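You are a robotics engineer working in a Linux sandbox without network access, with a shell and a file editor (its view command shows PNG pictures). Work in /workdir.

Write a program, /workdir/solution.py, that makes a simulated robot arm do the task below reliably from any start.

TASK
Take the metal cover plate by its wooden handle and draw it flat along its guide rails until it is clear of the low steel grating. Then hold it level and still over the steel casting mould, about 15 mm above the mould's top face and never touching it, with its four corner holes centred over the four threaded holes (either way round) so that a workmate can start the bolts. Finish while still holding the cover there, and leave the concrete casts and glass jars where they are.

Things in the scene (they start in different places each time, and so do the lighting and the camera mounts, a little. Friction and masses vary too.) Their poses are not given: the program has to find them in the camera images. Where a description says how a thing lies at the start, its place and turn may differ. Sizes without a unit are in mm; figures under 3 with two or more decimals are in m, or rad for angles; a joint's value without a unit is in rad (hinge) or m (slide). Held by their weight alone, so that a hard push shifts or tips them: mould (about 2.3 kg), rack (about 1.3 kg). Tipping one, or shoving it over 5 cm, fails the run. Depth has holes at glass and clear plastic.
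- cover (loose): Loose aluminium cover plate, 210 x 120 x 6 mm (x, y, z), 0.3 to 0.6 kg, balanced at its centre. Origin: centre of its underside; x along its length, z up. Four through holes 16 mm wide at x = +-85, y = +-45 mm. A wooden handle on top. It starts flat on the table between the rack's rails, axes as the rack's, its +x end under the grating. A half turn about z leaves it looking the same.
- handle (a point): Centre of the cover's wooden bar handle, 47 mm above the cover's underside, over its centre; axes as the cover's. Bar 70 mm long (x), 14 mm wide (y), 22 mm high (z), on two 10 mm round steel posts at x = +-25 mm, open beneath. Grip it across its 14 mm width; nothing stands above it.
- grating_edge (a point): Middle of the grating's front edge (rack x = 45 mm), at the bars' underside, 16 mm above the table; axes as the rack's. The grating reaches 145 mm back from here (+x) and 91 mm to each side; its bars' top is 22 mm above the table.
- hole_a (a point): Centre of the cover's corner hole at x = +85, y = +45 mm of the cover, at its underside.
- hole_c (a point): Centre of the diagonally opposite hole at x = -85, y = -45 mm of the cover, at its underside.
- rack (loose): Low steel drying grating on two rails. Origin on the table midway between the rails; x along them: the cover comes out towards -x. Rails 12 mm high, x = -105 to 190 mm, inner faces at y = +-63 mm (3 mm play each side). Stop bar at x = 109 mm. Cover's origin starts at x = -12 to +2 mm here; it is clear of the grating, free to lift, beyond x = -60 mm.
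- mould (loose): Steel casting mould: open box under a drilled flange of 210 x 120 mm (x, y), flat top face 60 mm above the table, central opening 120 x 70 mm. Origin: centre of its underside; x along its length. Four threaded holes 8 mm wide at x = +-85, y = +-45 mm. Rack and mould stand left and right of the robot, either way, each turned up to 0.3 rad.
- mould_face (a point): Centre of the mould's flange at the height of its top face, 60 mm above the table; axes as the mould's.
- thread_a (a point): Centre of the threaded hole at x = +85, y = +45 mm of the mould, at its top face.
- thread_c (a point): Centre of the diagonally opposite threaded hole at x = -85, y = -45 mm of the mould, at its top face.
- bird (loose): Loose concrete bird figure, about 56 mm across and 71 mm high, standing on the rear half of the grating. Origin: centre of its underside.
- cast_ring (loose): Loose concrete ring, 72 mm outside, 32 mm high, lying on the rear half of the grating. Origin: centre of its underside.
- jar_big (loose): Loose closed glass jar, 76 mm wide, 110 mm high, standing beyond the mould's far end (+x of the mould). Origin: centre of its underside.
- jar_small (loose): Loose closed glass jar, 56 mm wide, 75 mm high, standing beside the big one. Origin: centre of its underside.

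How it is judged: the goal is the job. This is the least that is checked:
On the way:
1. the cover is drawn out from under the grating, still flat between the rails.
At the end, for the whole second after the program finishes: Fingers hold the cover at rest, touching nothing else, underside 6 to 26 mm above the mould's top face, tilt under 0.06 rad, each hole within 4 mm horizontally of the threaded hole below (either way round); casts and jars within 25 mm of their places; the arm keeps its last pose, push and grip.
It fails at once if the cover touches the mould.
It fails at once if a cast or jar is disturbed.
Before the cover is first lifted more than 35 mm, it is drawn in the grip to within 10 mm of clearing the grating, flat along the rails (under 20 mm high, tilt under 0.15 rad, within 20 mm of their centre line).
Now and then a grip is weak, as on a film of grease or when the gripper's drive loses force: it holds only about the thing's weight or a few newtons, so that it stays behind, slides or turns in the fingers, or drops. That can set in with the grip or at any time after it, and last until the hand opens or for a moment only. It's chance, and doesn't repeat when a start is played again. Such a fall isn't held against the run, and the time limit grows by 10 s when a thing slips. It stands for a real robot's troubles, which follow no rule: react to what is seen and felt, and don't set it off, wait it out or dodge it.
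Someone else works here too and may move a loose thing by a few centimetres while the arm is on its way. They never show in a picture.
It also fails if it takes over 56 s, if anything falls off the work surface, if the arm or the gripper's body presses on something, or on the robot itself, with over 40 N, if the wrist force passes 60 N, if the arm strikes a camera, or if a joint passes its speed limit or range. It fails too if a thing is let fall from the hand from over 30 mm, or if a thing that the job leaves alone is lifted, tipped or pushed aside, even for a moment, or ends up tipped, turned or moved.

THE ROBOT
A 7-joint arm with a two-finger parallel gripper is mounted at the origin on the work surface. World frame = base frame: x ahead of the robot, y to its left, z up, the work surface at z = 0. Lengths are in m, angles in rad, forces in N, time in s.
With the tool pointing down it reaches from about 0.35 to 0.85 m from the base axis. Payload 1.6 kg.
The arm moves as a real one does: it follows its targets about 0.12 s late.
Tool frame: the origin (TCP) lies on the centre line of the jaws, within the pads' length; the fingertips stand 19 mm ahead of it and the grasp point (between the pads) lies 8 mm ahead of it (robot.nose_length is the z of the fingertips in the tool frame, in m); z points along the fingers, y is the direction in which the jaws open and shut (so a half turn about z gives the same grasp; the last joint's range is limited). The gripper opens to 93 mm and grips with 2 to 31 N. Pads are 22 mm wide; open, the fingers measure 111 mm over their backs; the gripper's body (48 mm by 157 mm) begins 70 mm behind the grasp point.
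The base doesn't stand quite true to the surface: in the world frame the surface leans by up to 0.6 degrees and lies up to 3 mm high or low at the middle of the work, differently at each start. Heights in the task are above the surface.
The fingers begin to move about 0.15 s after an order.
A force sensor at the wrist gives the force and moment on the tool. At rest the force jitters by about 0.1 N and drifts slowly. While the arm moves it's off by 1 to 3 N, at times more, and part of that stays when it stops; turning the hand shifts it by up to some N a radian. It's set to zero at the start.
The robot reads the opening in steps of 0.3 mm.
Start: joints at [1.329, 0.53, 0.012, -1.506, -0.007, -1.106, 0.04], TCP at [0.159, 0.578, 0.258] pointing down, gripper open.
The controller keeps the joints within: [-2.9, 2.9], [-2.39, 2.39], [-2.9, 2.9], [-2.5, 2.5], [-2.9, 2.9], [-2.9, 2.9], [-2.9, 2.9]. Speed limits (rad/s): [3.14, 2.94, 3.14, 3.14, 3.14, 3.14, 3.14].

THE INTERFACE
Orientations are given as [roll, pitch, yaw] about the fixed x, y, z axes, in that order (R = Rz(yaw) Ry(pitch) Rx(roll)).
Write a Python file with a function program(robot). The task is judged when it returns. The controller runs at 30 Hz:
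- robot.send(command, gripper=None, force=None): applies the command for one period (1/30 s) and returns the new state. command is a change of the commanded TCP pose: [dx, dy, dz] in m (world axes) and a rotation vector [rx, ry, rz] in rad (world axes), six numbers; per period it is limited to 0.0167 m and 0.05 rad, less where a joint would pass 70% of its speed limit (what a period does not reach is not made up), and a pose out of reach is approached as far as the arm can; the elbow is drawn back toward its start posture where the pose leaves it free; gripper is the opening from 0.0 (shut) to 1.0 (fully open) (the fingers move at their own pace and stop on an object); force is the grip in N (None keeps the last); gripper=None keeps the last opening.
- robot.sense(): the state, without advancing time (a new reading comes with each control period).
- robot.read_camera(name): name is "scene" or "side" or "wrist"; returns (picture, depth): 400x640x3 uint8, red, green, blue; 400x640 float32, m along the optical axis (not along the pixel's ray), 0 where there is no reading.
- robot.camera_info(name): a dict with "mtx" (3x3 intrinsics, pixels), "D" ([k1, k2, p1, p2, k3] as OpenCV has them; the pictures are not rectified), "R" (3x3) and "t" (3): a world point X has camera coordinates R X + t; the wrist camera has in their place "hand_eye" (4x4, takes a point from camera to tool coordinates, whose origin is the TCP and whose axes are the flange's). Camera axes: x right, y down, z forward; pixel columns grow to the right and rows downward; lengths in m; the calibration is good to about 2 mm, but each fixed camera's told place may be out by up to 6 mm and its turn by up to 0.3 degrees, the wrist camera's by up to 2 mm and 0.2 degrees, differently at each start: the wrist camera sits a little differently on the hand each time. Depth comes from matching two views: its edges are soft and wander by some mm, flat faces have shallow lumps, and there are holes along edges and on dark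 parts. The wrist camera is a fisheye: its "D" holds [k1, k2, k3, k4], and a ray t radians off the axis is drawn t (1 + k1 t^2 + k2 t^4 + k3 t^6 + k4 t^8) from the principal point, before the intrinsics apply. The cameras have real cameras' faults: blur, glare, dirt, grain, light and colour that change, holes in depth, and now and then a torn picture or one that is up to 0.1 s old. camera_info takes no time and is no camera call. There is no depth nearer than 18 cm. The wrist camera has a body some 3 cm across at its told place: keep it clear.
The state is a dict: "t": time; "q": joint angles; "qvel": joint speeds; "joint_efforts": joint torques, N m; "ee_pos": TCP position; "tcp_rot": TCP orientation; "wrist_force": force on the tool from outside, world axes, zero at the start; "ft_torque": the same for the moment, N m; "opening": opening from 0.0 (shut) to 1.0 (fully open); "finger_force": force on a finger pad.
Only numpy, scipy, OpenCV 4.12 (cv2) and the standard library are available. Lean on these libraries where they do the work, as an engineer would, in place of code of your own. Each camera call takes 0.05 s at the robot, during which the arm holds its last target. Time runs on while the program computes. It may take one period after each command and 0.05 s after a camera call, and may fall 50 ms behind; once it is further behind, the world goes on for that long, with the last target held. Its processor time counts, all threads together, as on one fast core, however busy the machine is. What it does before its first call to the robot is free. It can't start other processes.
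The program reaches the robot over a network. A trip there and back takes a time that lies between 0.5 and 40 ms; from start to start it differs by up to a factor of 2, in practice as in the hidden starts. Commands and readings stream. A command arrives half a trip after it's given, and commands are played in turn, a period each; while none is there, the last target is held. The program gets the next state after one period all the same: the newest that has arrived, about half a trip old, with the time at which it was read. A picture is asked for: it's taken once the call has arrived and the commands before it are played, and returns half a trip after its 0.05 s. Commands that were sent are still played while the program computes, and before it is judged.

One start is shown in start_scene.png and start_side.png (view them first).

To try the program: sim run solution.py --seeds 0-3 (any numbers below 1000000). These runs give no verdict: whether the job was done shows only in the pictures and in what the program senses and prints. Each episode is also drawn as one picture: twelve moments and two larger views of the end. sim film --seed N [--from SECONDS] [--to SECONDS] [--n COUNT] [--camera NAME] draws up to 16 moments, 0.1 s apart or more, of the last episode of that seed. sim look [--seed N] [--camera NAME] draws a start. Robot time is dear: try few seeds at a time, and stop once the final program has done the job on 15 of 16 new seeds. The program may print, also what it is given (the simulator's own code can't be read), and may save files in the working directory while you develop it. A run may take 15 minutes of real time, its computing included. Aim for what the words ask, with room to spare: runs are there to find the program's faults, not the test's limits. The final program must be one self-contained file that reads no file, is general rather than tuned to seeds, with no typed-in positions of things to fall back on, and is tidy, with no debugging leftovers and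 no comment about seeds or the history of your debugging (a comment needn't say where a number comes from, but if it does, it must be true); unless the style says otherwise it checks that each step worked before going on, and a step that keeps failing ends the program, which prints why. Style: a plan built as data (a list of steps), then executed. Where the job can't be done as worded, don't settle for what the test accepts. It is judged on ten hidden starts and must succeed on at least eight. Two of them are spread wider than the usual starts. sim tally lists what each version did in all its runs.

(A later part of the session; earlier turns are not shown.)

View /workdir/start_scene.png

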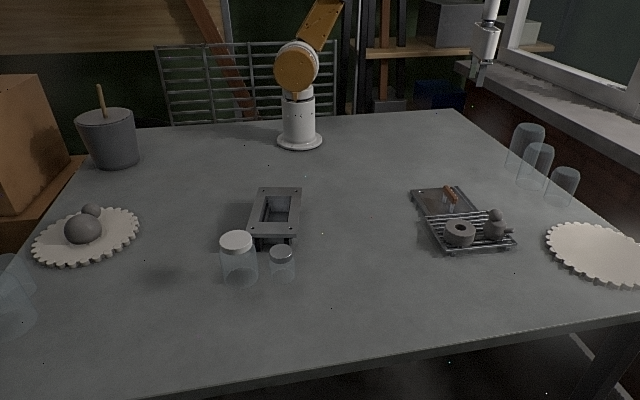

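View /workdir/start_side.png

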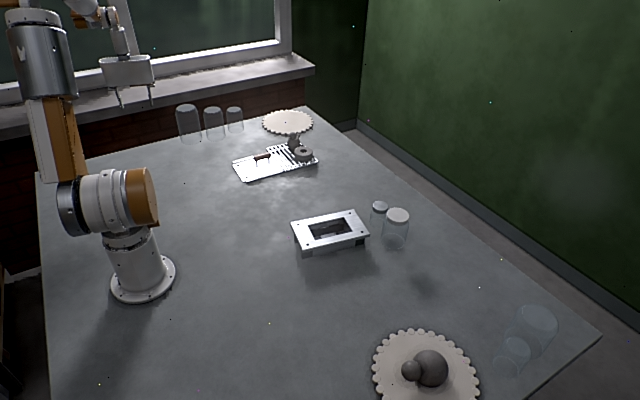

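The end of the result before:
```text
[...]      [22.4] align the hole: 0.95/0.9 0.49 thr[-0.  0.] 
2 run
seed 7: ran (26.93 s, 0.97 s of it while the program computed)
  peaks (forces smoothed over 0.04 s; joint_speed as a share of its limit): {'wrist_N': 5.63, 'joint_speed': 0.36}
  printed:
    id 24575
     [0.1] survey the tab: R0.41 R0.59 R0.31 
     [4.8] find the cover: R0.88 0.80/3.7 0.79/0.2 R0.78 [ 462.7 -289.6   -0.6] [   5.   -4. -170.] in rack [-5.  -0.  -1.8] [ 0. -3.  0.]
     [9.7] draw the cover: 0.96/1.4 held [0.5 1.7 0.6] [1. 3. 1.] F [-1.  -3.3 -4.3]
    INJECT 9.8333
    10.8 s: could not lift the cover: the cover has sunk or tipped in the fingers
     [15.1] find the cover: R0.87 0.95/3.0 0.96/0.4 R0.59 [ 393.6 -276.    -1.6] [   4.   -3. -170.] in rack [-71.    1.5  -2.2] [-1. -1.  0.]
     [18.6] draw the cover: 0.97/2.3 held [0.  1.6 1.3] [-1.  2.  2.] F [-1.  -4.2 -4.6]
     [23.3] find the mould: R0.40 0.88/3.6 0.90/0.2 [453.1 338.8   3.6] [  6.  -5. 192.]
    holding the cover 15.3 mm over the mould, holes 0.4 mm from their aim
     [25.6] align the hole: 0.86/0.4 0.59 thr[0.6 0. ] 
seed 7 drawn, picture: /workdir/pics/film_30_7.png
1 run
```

```bash
cd /workdir; sed -n '/^# -* the job/,$p' solution.py; awk 'length>120' solution.py; sim run solution.py --seeds 100-115 | tee final.log | grep -v -e drawn, -e printed: | sed 's/peaks.*limit)://'
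```

```text
# ---------------------------------------------------------------- the job

GRASP = shift(z=48 * MM) @ POINT_DOWN       # the tool in the cover's frame, camera towards +x
LOOK = shift(x=-0.02, z=0.15) @ POINT_DOWN  # likewise, with the whole cover in the picture
DRAWN_X = -75 * MM                          # in the rack's frame; clear of the grating from -60 mm
DRAW_HEIGHT = 2.5 * MM                      # takes the weight, well below the rails' top
CARRY_HEIGHT = 106 * MM                     # clears the mould and the casts
HOLD = shift(z=MOULD_TOP + 15 * MM)         # the cover's goal in the mould's frame
SETTLE = 0.35
RACK_GROUND = [(-105, 45, -76, 76), (45, 400, -100, 100)]       # with the casts
MOULD_GROUND = [(-105, 105, -60, 60), (105, 400, -170, 170)]    # with the jars


class Job:
    def __init__(self, robot):
        self.arm = Arm(robot)
        self.table = np.zeros(3)        # z = a x + b y + c
        self.rack = self.mould = None
        self.cover = None               # where it lies, or lay before it was picked up
        self.held = None                # the cover in the tool's frame, while gripped
        self.drawn = False
        self.weak_periods = 0
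        self.unconfirmed = None         # a mould pose whose threads could not be made out

    # ---- helpers

    def table_z(self, points):
        return points[..., :2] @ self.table[:2] + self.table[2]

    def on_table(self, T, height=0.0):
        """T laid parallel to the table, at a height over it."""
        lean = pose((*T[:2, 3], self.table_z(T[:3, 3]) + height), (self.table[1], -self.table[0], 0))
        return lean @ pose(rpy=(0, 0, yaw_of(T)))

    def over_mould(self, T):
        return inside((inv(self.mould) @ T)[:2, 3], MOULD_GROUND[:1])

    def at_rest(self, T):
        """Where a cover let go at T comes to lie."""
        return self.on_table(T, MOULD_TOP if self.over_mould(T) else 0.0)

    def cover_in_hand(self):
        return self.arm.tool @ self.held

    def feel_grip(self):
        if self.arm.gap < 11 * MM:
            raise Slipped("the handle has left the fingers")
        self.weak_periods = self.weak_periods + 1 if self.arm.state["finger_force"] < GRIP_FORCE / 2 else 0
        if self.weak_periods > 2:
            raise Slipped("the grip has lost its force")

    def see_grip(self, tolerance=3 * MM):
        """Check by depth that the cover has not sunk or tipped in the fingers; returns the view."""
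        for _ in range(2):
            view = self.arm.look()
            self.feel_grip()
            expected = view.tool @ self.held
            plate = seat_on_face(view, COVER, expected, 25 * MM)
            if plate is not None and disagreement(expected, plate) < tolerance + MM:
                return view
        raise Slipped("the cover has sunk or tipped in the fingers")

    def measure_grip(self, tolerance=3 * MM):
        """Measure the cover's exact pose in the hand, which must not have changed; returns the view."""
        for _ in range(3):
            view = self.see_grip(tolerance)
            expected = view.tool @ self.held
            seen = fit_pose(view, COVER, expected, tolerance, HELD_EDGES)
            if seen is not None and disagreement(expected, seen) < tolerance:
                self.held = inv(view.tool) @ seen
                return view
        raise Slipped("the cover has shifted in the fingers")

    def carry(self, target, speed, settle=0.0):
        guard = self.arm.force_guard(20)

        def watch():
            self.feel_grip()
            guard()
        self.arm.move(target @ inv(self.held), speed, watch, settle)

    def measure(self, view, model, guess):
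        """A resting thing's pose, on which two pictures agree."""
        fits = []
        for attempt in range(5):
            T = fit_pose(self.arm.look() if attempt else view, model, guess, 7 * MM)
            if T is not None:
                if any(disagreement(earlier, T) < 1.2 * MM for earlier in fits):
                    return T
                fits.append(T)
                guess = T
        raise StepFailed(f"the {model.name}'s holes cannot be made out")

    def free_ground(self, near):
        """The nearest place within reach where the cover can lie clear of everything."""
        offsets = np.mgrid[-250:101:10, -300:301:10, 0:1].reshape(3, -1).T * MM
        outline = rectangle(*(PLATE / MM + 20), 0)[::3, :3]
        near = self.on_table(near)
        places = apply(near, offsets)
        footprints = apply(near, offsets[:, None] + outline)
        blocked = (inside(apply(inv(self.rack), footprints), RACK_GROUND)
                   | inside(apply(inv(self.mould), footprints), MOULD_GROUND)).any(axis=1)
        radius = np.linalg.norm(places[:, :2], axis=1)
        free = offsets[~blocked & (radius > 0.37) & (radius < 0.7) & (np.abs(places[:, 1]) < 0.4)]
        if not len(free):
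            return self.cover
        return near @ pose(free[np.linalg.norm(free, axis=1).argmin()])

    # ---- steps

    def survey(self):
        points = np.vstack([over_table(self.arm.look(name)) for name in ("scene", "side")])
        workspace = dict(around=shift(x=0.55), reach=(0.25, 0.5), turns=np.linspace(-0.6, 0.6, 17), cell=5 * MM)
        mould, mould_score = match_relief(points, MOULD.relief, **workspace)
        rack, rack_score = match_relief(points, LOADED_RACK_RELIEF, **workspace)
        if min(mould_score, rack_score) < 0.25 or np.linalg.norm((mould - rack)[:3, 3]) < 0.15:
            raise StepFailed("the rack and the mould are not both in sight")
        self.mould = match_flange(points, mould)[0]
        self.rack = self.cover = rack

    def free_hand(self):
        """Open the hand, first setting the cover down if it is still in the fingers."""
        arm = self.arm
        if self.held is not None:
            try:
                self.set_down()
            except StepFailed as why:
                print(f"setting down ended early: {why}")
                arm.move(arm.tool, 0.1)
            self.cover, self.held = self.at_rest(self.cover_in_hand()), None
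        if arm.gap < 0.9 * JAW_SPAN:
            arm.jaws(1.0, 0.6)
        if arm.gap < 0.7 * JAW_SPAN:
            raise StepFailed("the fingers do not open")
        arm.move(shift(z=max(0.0, self.cover[2, 3] + LOOK[2, 3] - arm.aim[2, 3])) @ arm.aim, 0.25)

    def set_down(self):
        arm = self.arm
        guard = arm.force_guard(12)

        def watch():
            guard()
            if arm.gap < 5 * MM:
                raise Slipped("the cover has dropped")

        watch()
        cover = self.cover_in_hand()
        carried = np.linalg.norm(cover[:2, 3] - self.cover[:2, 3]) > 3 * MM and cover[2, 3] > 40 * MM
        if carried or self.over_mould(cover):
            arm.move(self.on_table(self.free_ground(cover), CARRY_HEIGHT) @ inv(self.held), 0.25, watch)
        arm.wait(0.15, watch)
        cover = seat_on_face(arm.look(), COVER, self.cover_in_hand(), 40 * MM)
        if cover is None:
            cover = self.cover_in_hand()
        outline = apply(cover, rectangle(*PLATE / MM, 0)[:, :3])
        height = np.min(outline[:, 2] - self.table_z(outline))
        arm.move(shift(z=-max(0.0, height - 25 * MM)) @ arm.tool, 0.2, watch)
        arm.move(shift(z=-np.clip(height, 0.0, 25 * MM)) @ arm.aim, 0.04, watch)

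    def find_cover(self):
        arm = self.arm
        for _ in range(3):
            arm.move(self.at_rest(self.cover) @ LOOK, 0.4, settle=SETTLE)
            view = arm.look()
            self.table = fit_plane(view.points[np.abs(view.points[:, 2]) < 20 * MM])
            around = self.at_rest(self.cover)
            for reach, turn, cell in ((0.05, 0.2, 2 * MM), (0.17, 1.5, 3 * MM)):
                turns = np.arange(-turn, turn + 0.01, cell / 0.04)
                guess, score = match_relief(view.points, COVER.relief, around, (reach, reach), turns, cell)
                if score > 0.7:
                    break
            if score < 0.5:
                raise StepFailed("the cover is not in sight")
            self.cover = guess
            if disagreement(around, guess) < 25 * MM:
                break
        plate = seat_on_face(view, COVER, guess, 30 * MM)
        if plate is None:
            raise StepFailed("the cover's plate is not in sight")
        lean = plate[:2, 2] * (HANDLE_TOP - COVER_TOP)      # a tipped plate is not right under its handle
        self.cover = self.measure(view, COVER, shift(*-lean) @ plate)
        rack, score = match_relief(view.points, RACK_RELIEF, self.on_table(self.cover) @ shift(x=35 * MM),
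                                   (50 * MM, 6 * MM), np.linspace(-0.04, 0.04, 7), 1.5 * MM)
        if score > 0.45:
            self.rack = rack
        elif not self.drawn:
            raise StepFailed("the rails are not seen beside the cover")

    def grip_handle(self):
        arm = self.arm
        guard = arm.force_guard(12)
        arm.jaws(0.7, 0)
        arm.move(self.cover @ shift(z=40 * MM) @ GRASP, 0.2, guard)
        arm.move(self.cover @ GRASP, 0.08, guard, SETTLE)
        if not any(handle_in_place(arm.look(), self.cover) for _ in range(2)):
            raise StepFailed("the handle is no longer between the fingers")
        for opening in np.linspace(0.55, 0.12, 12):
            arm.jaws(opening, 0)
        arm.jaws(0.0, 0.4)
        if not 11 * MM < arm.gap < 17 * MM:
            raise StepFailed("the fingers did not close on the handle")
        if arm.state["finger_force"] < GRIP_FORCE / 2:
            raise Slipped("the grip is weak")
        self.held, self.weak_periods = inv(arm.tool) @ self.cover, 0

    def draw_out(self):
        x, y, z = (inv(self.rack) @ self.cover)[:3, 3]
        under_grating = x > DRAWN_X + 8 * MM and abs(y) < 20 * MM and z < 10 * MM
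        self.carry(shift(z=DRAW_HEIGHT) @ self.cover, 0.02, 0.0 if under_grating else SETTLE)
        if under_grating:
            self.cover = self.rack @ shift(x=DRAWN_X)
            self.carry(shift(z=DRAW_HEIGHT) @ self.cover, 0.08, SETTLE)
        self.measure_grip(6 * MM)   # closing may have centred the cover between the fingers
        if under_grating and (inv(self.rack) @ self.cover_in_hand())[0, 3] > DRAWN_X + 10 * MM:
            raise StepFailed("the cover is not clear of the grating")
        self.cover, self.drawn = shift(z=-DRAW_HEIGHT) @ self.cover_in_hand(), True

    def lift(self):
        self.carry(self.on_table(self.cover_in_hand(), CARRY_HEIGHT), 0.2, 0.2)
        self.see_grip()

    def find_mould(self):
        """Look at the mould past the cover's long edge, from the side that the rack is on."""
        side = np.sign((inv(self.mould) @ self.rack)[1, 3])
        for _ in range(3):
            around = self.on_table(self.mould)
            self.carry(around @ shift(-15 * MM, side * 0.145, CARRY_HEIGHT), 0.25, SETTLE)
            view = self.see_grip()
            guess, score = match_flange(view.points, around)
            if score < 0.1:
                raise StepFailed("the mould is not in sight")
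            self.mould = guess
            if disagreement(around, guess) < 20 * MM:
                break
        self.mould = self.measure(view, MOULD, guess)

    def bring_over(self):
        self.carry(self.mould @ HOLD @ shift(z=22 * MM), 0.25, 0.2)
        self.see_grip()
        self.carry(self.mould @ HOLD, 0.06, SETTLE)

    def align(self):
        goal = None
        for _ in range(5):
            view = self.measure_grip()
            cover = view.tool @ self.held
            if flange_sticks_out(view, self.mould):
                raise StepFailed("the mould has been moved")
            seen = fit_threads(view, cover, self.mould)
            if seen is None:
                # Either the mould was moved or its threads lie in deep shadow; a second look
                # from the side tells which.
                if self.unconfirmed is None or disagreement(self.unconfirmed, self.mould) > 2.5 * MM:
                    continue
                print("the threads do not show through the holes: going by the view from the side")
                seen = self.mould
            if goal is None:
                goal = (seen + self.mould) / 2 @ HOLD       # the two differ by a shift only
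            offsets = hole_offsets(goal, cover)
            miss = np.linalg.norm(offsets[:, :2], axis=1).max()
            if miss < 1.0 * MM and np.abs(offsets[:, 2]).max() < 2 * MM:
                gap = (inv(seen) @ cover)[2, 3] - MOULD_TOP
                print(f"holding the cover {gap / MM:.1f} mm over the mould, holes {miss / MM:.1f} mm from their aim")
                return
            self.carry(goal, 0.02, SETTLE)
        self.unconfirmed = self.mould
        raise StepFailed("the threads are not seen centred under the cover's holes")


# ---------------------------------------------------------------- the plan

@dataclass
class Step:
    name: str
    action: Callable
    resume: str         # the step to go on from if this one fails


PLAN = [
    Step("survey the table", Job.survey, "survey the table"),
    Step("free the hand", Job.free_hand, "free the hand"),
    Step("find the cover", Job.find_cover, "find the cover"),
    Step("grip the handle", Job.grip_handle, "free the hand"),
    Step("draw the cover out", Job.draw_out, "free the hand"),
    Step("lift the cover", Job.lift, "free the hand"),
    Step("find the mould", Job.find_mould, "lift the cover"),
    Step("bring the cover over the mould", Job.bring_over, "lift the cover"),
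    Step("align the holes", Job.align, "lift the cover"),
]
AFTER_SLIP = "free the hand"
TRIES = 3


def program(robot):
    job = Job(robot)
    names = [step.name for step in PLAN]
    failures = Counter()
    index = 0
    while index < len(PLAN):
        step = PLAN[index]
        try:
            step.action(job)
            index += 1
        except StepFailed as why:
            failures[step.name] += 1
            print(f"{job.arm.state['t']:.1f} s: could not {step.name}: {why}")
            if failures[step.name] == TRIES:
                print(f"giving up after {TRIES} tries to {step.name}")
                return
            index = names.index(AFTER_SLIP if isinstance(why, Slipped) else step.resume)
seed 100: ran (15.8 s, 0.73 s of it while the program computed)
   {'wrist_N': 4.34, 'joint_speed': 0.29}
    holding the cover 14.9 mm over the mould, holes 0.5 mm from their aim
seed 101: ran (15.33 s, 0.77 s of it while the program computed)
   {'wrist_N': 6.19, 'joint_speed': 0.26}
    holding the cover 15.5 mm over the mould, holes 0.6 mm from their aim
seed 102: ran (16.08 s, 0.74 s of it while the program computed)
   {'wrist_N': 5.25, 'joint_speed': 0.21}
    holding the cover 15.4 mm over the mould, holes 0.8 mm from their aim
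seed 103: ran (17.3 s, 0.66 s of it while the program computed)
   {'wrist_N': 3.96, 'joint_speed': 0.33}
    holding the cover 15.0 mm over the mould, holes 0.6 mm from their aim
seed 104: ran (20.54 s, 0.84 s of it while the program computed)
   {'wrist_N': 6.14, 'joint_speed': 0.2}
    6.3 s: could not grip the handle: the grip is weak
    holding the cover 15.1 mm over the mould, holes 0.6 mm from their aim
seed 105: ran (16.61 s, 0.78 s of it while the program computed)
   {'wrist_N': 5.64, 'joint_speed': 0.2}
    holding the cover 15.2 mm over the mould, holes 0.1 mm from their aim
seed 106: ran (16.2 s, 0.65 s of it while the program computed)
   {'wrist_N': 4.35, 'joint_speed': 0.3}
    holding the cover 15.1 mm over the mould, holes 1.0 mm from their aim
seed 107: ran (16.09 s, 0.68 s of it while the program computed)
   {'wrist_N': 5.48, 'joint_speed': 0.22}
    holding the cover 15.2 mm over the mould, holes 0.4 mm from their aim
seed 108: ran (16.8 s, 0.72 s of it while the program computed)
   {'wrist_N': 4.74, 'joint_speed': 0.24}
    holding the cover 15.3 mm over the mould, holes 0.5 mm from their aim
seed 109: ran (17.43 s, 0.7 s of it while the program computed)
   {'wrist_N': 6.07, 'joint_speed': 0.33}
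    holding the cover 15.2 mm over the mould, holes 1.0 mm from their aim
seed 110: ran (17.43 s, 0.65 s of it while the program computed)
   {'wrist_N': 6.48, 'joint_speed': 0.35}
    holding the cover 15.1 mm over the mould, holes 0.9 mm from their aim
seed 111: ran (15.39 s, 0.61 s of it while the program computed)
   {'wrist_N': 5.14, 'joint_speed': 0.24}
    holding the cover 15.1 mm over the mould, holes 0.2 mm from their aim
seed 112: ran (16.58 s, 0.74 s of it while the program computed)
   {'wrist_N': 5.42, 'joint_speed': 0.19}
    holding the cover 15.2 mm over the mould, holes 0.9 mm from their aim
seed 113: ran (15.62 s, 0.64 s of it while the program computed)
   {'wrist_N': 6.56, 'joint_speed': 0.15}
    holding the cover 15.3 mm over the mould, holes 0.4 mm from their aim
seed 114: ran (16.21 s, 0.68 s of it while the program computed)
   {'wrist_N': 6.07, 'joint_speed': 0.31}
    holding the cover 15.1 mm over the mould, holes 1.0 mm from their aim
seed 115: ran (18.22 s, 0.62 s of it while the program computed)
   {'wrist_N': 6.52, 'joint_speed': 0.37}
    holding the cover 15.0 mm over the mould, holes 0.7 mm from their aim
16 run
```

```bash
cd /workdir; python - <<'E'
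import cv2,re,numpy as np
fs=re.findall(r'picture: (\S+)',open('final.log').read()); W=[];S=[]
for f in fs:
    im=cv2.imread(f); n=f[-7:-4]
    w=cv2.resize(im[700:930,130:440],None,fx=1.5,fy=1.5,interpolation=cv2.INTER_CUBIC); cv2.putText(w,n,(3,18),0,.6,(0,255,255)); W.append(w)
    s=cv2.resize(np.vstack([im[80:170,50:270],im[530:620,950:1170]]),None,fx=2.2,fy=2.2,interpolation=cv2.INTER_CUBIC); cv2.putText(s,n,(3,18),0,.6,(0,255,255)); S.append(s)
for L,o in((W,'z.png'),(S,'z1.png')): cv2.imwrite(o,np.vstack([np.hstack(L[i:i+4]) for i in range(0,16,4)]))
E
sim tally
```

View /workdir/z.png

View /workdir/z1.png

```text
version 1, p0.py: 6 runs, on seeds 0-5; peak wrist force 0 N, highest fall 0 mm, largest shift of a thing to be left alone 0 mm
version 2, p1.py: 3 runs, on seeds 1-3; peak wrist force 16 N, highest fall 0 mm, largest shift of a thing to be left alone 3 mm
version 3, dev.py: 4 runs, on seeds 0-3; peak wrist force 7 N, highest fall 0 mm, largest shift of a thing to be left alone 0 mm
version 4, dev.py: 8 runs, on seeds 4-11; peak wrist force 6 N, highest fall 0 mm, largest shift of a thing to be left alone 0 mm
version 5, devi.py: 6 runs, on seeds 0-4,7; peak wrist force 6 N, highest fall 46 mm, largest shift of a thing to be left alone 0 mm
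version 6, devi.py: 3 runs, on seeds 0-1,7; peak wrist force 7 N, highest fall 18 mm, largest shift of a thing to be left alone 1 mm
version 7, solution.py as it stands: 16 runs, on seeds 100-115; peak wrist force 7 N, highest fall 0 mm, largest shift of a thing to be left alone 0 mm
```

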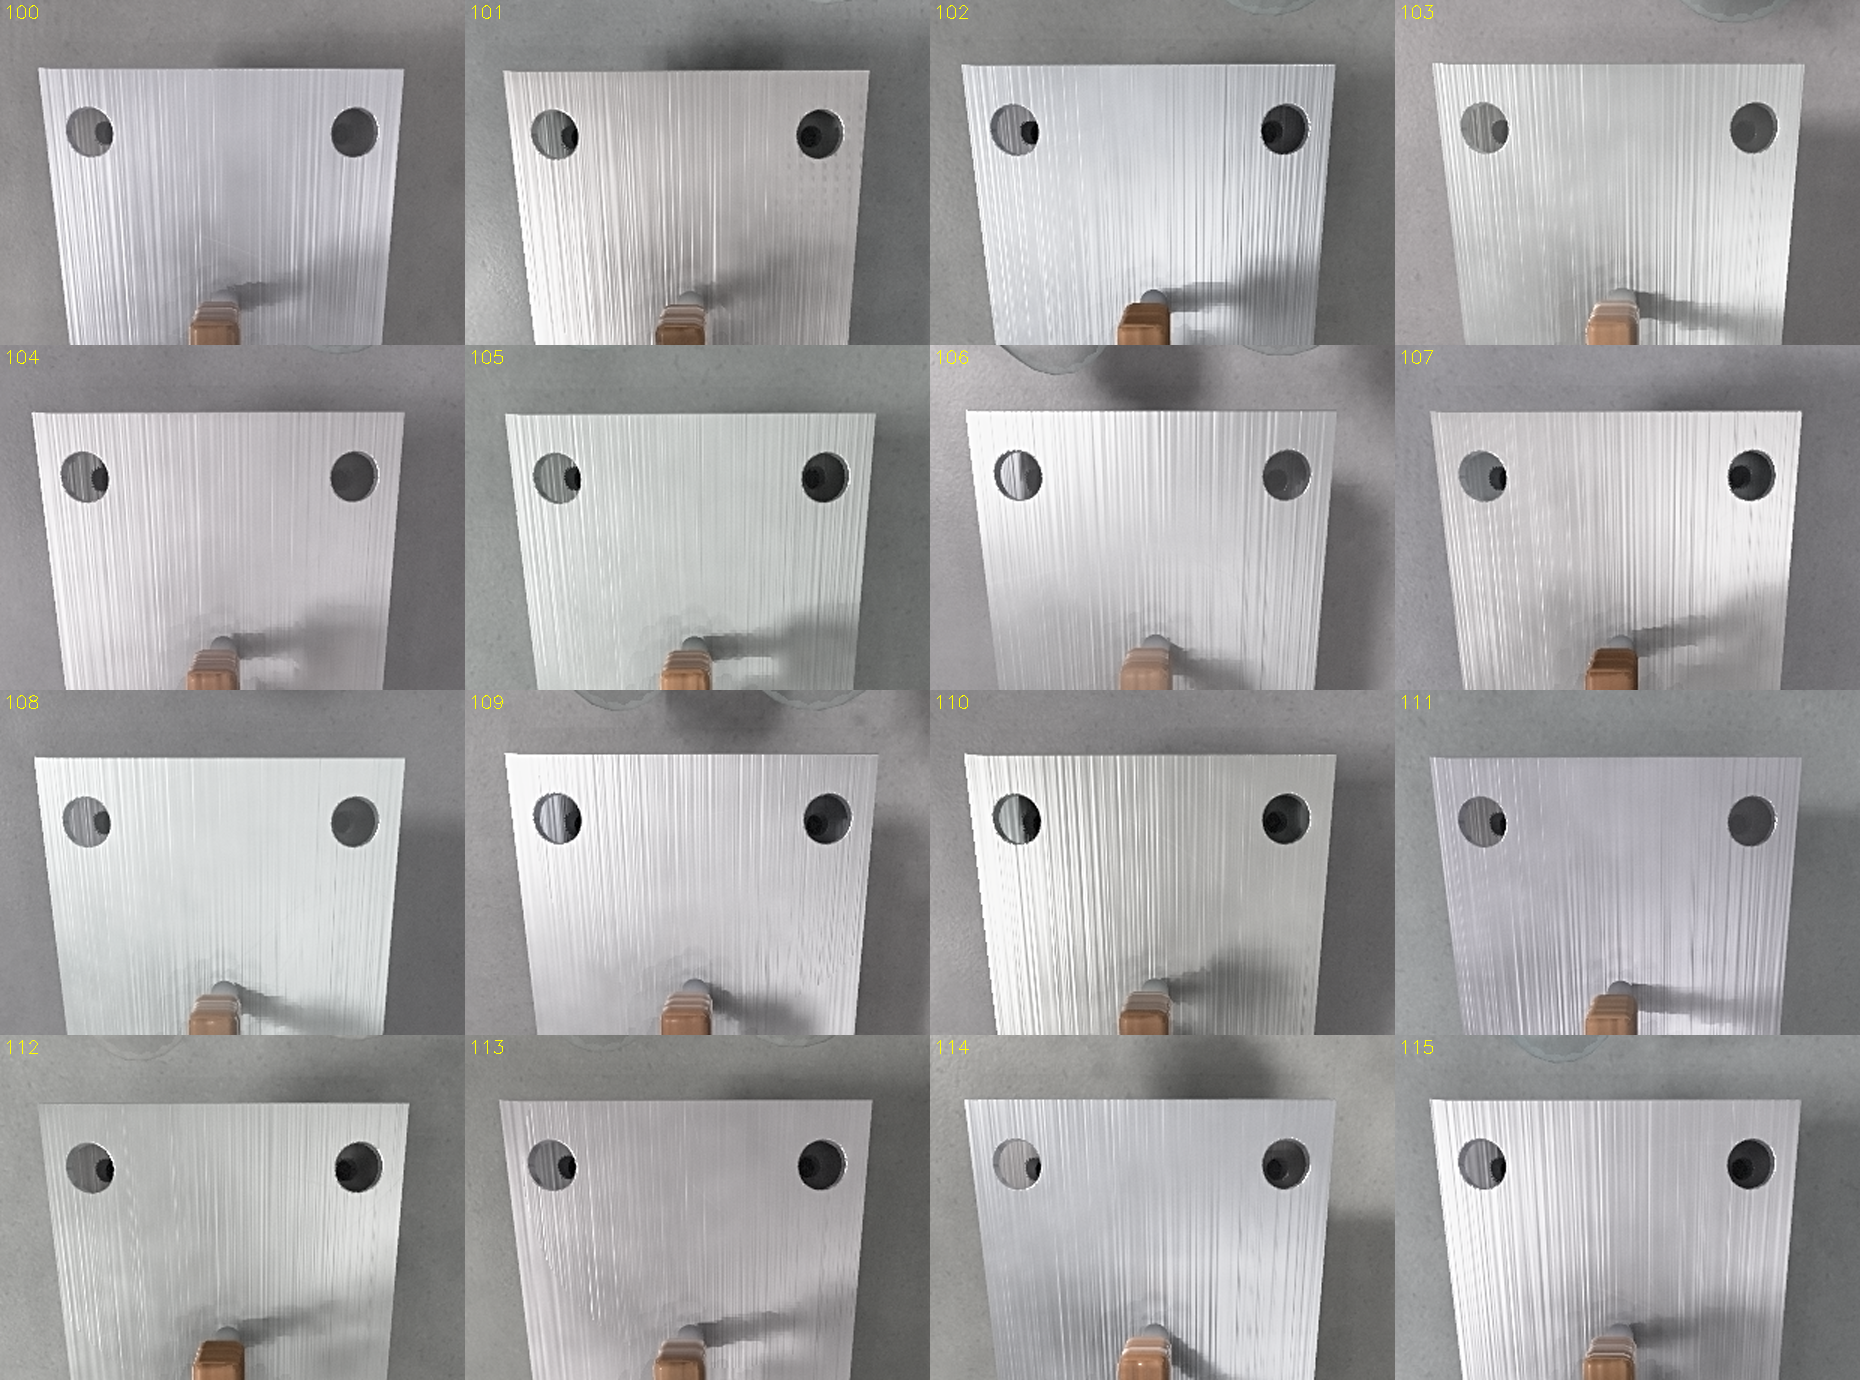

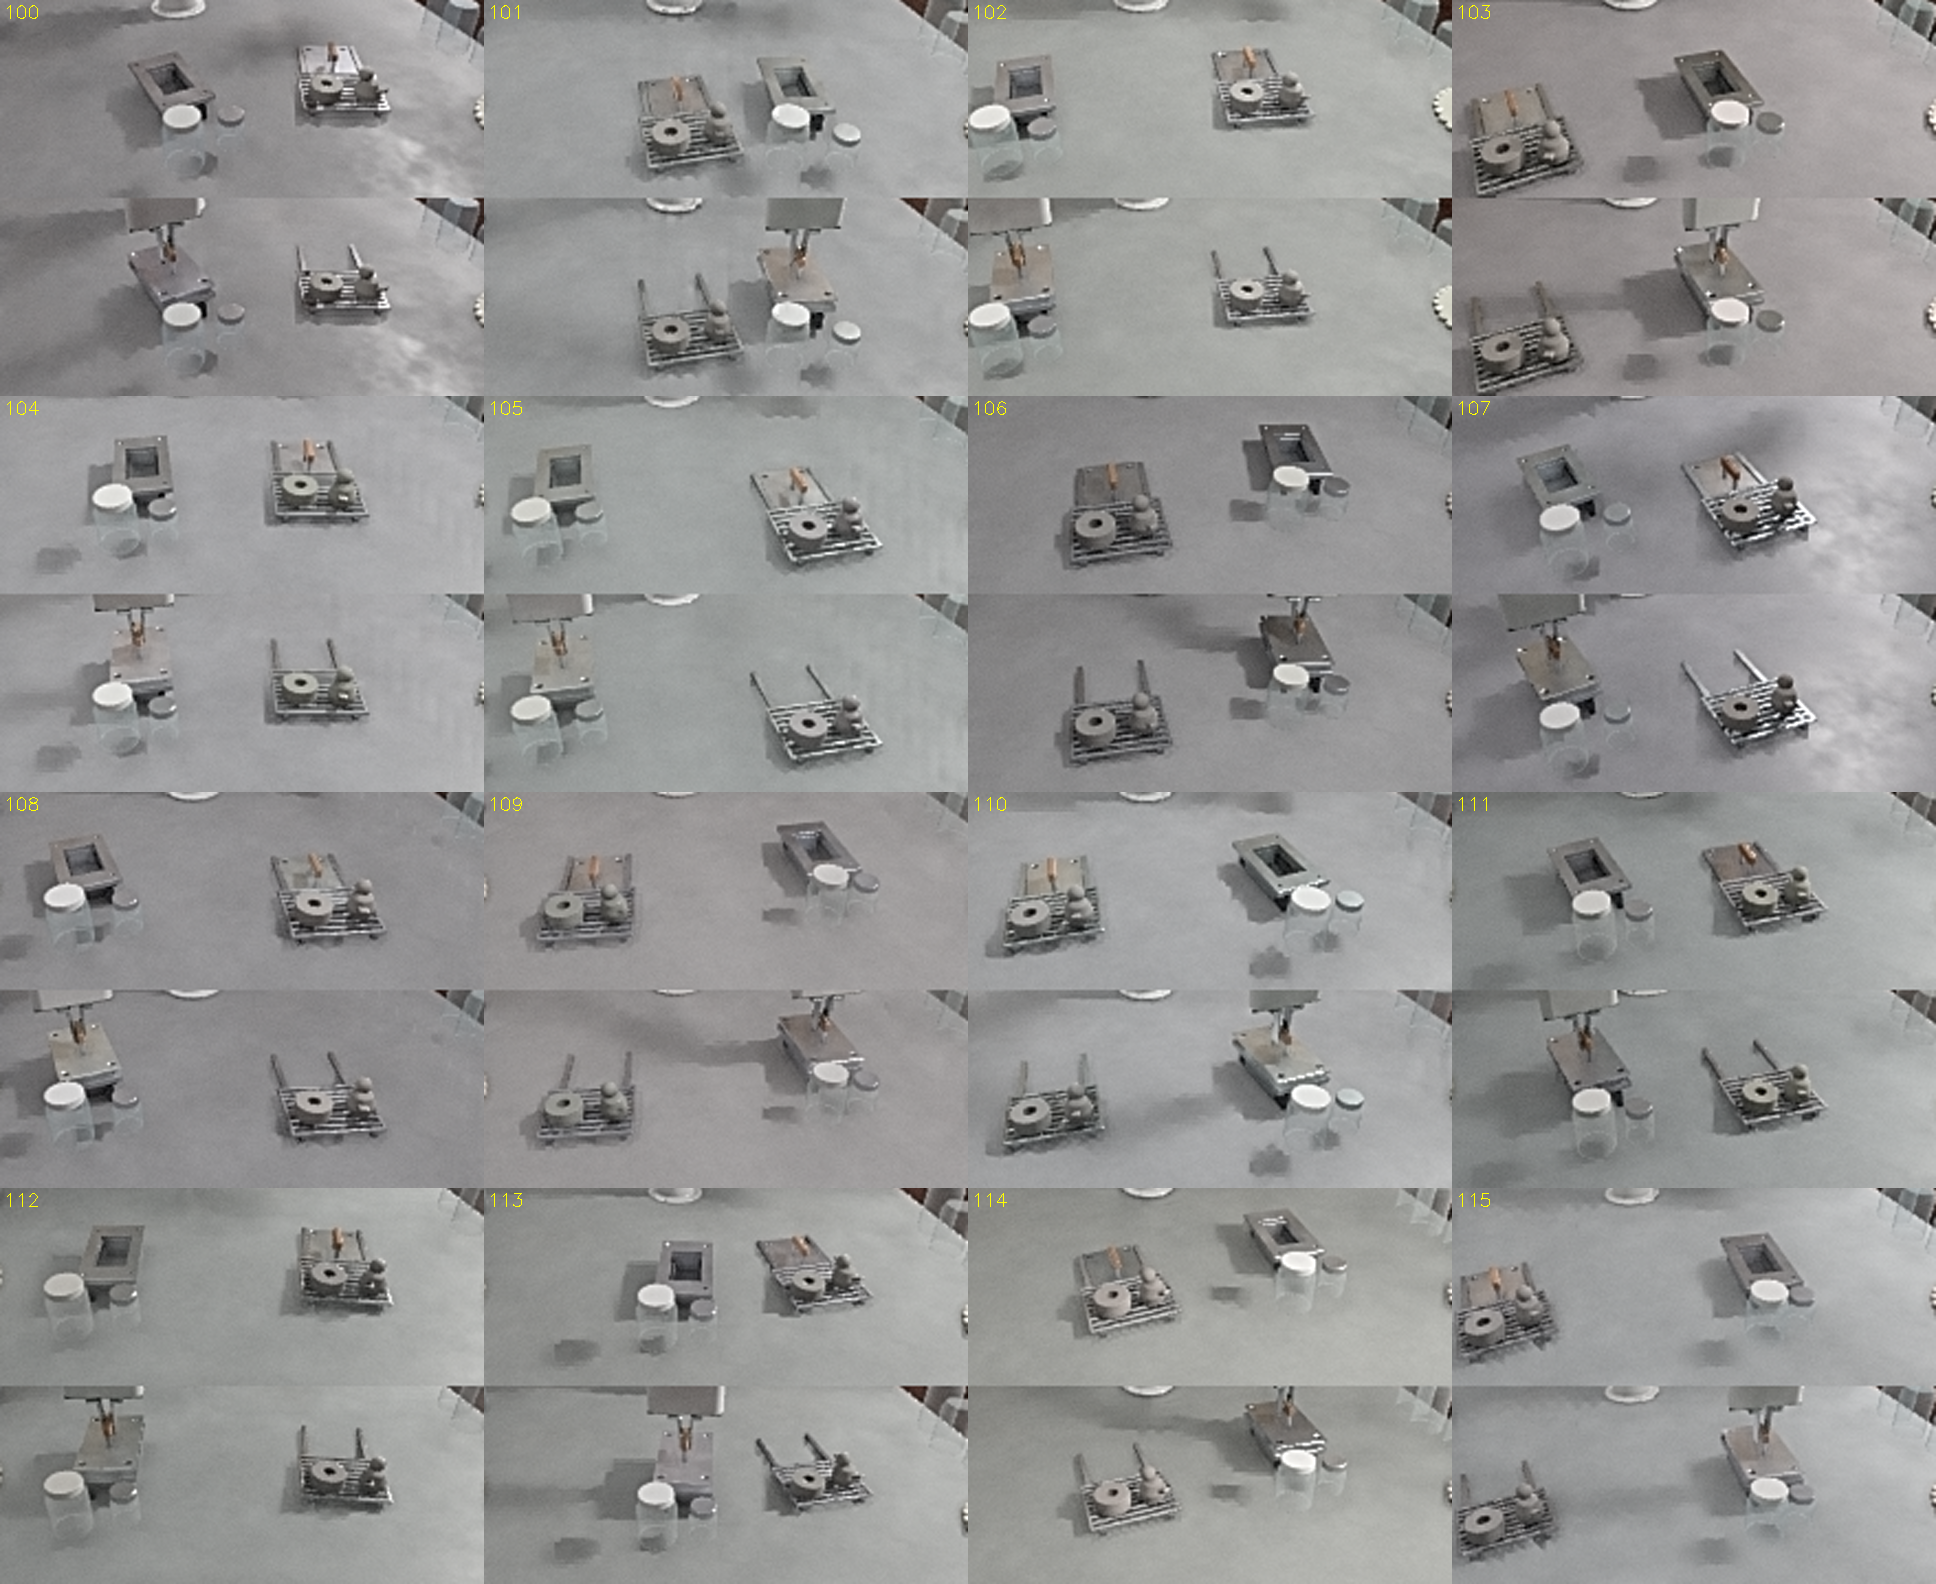

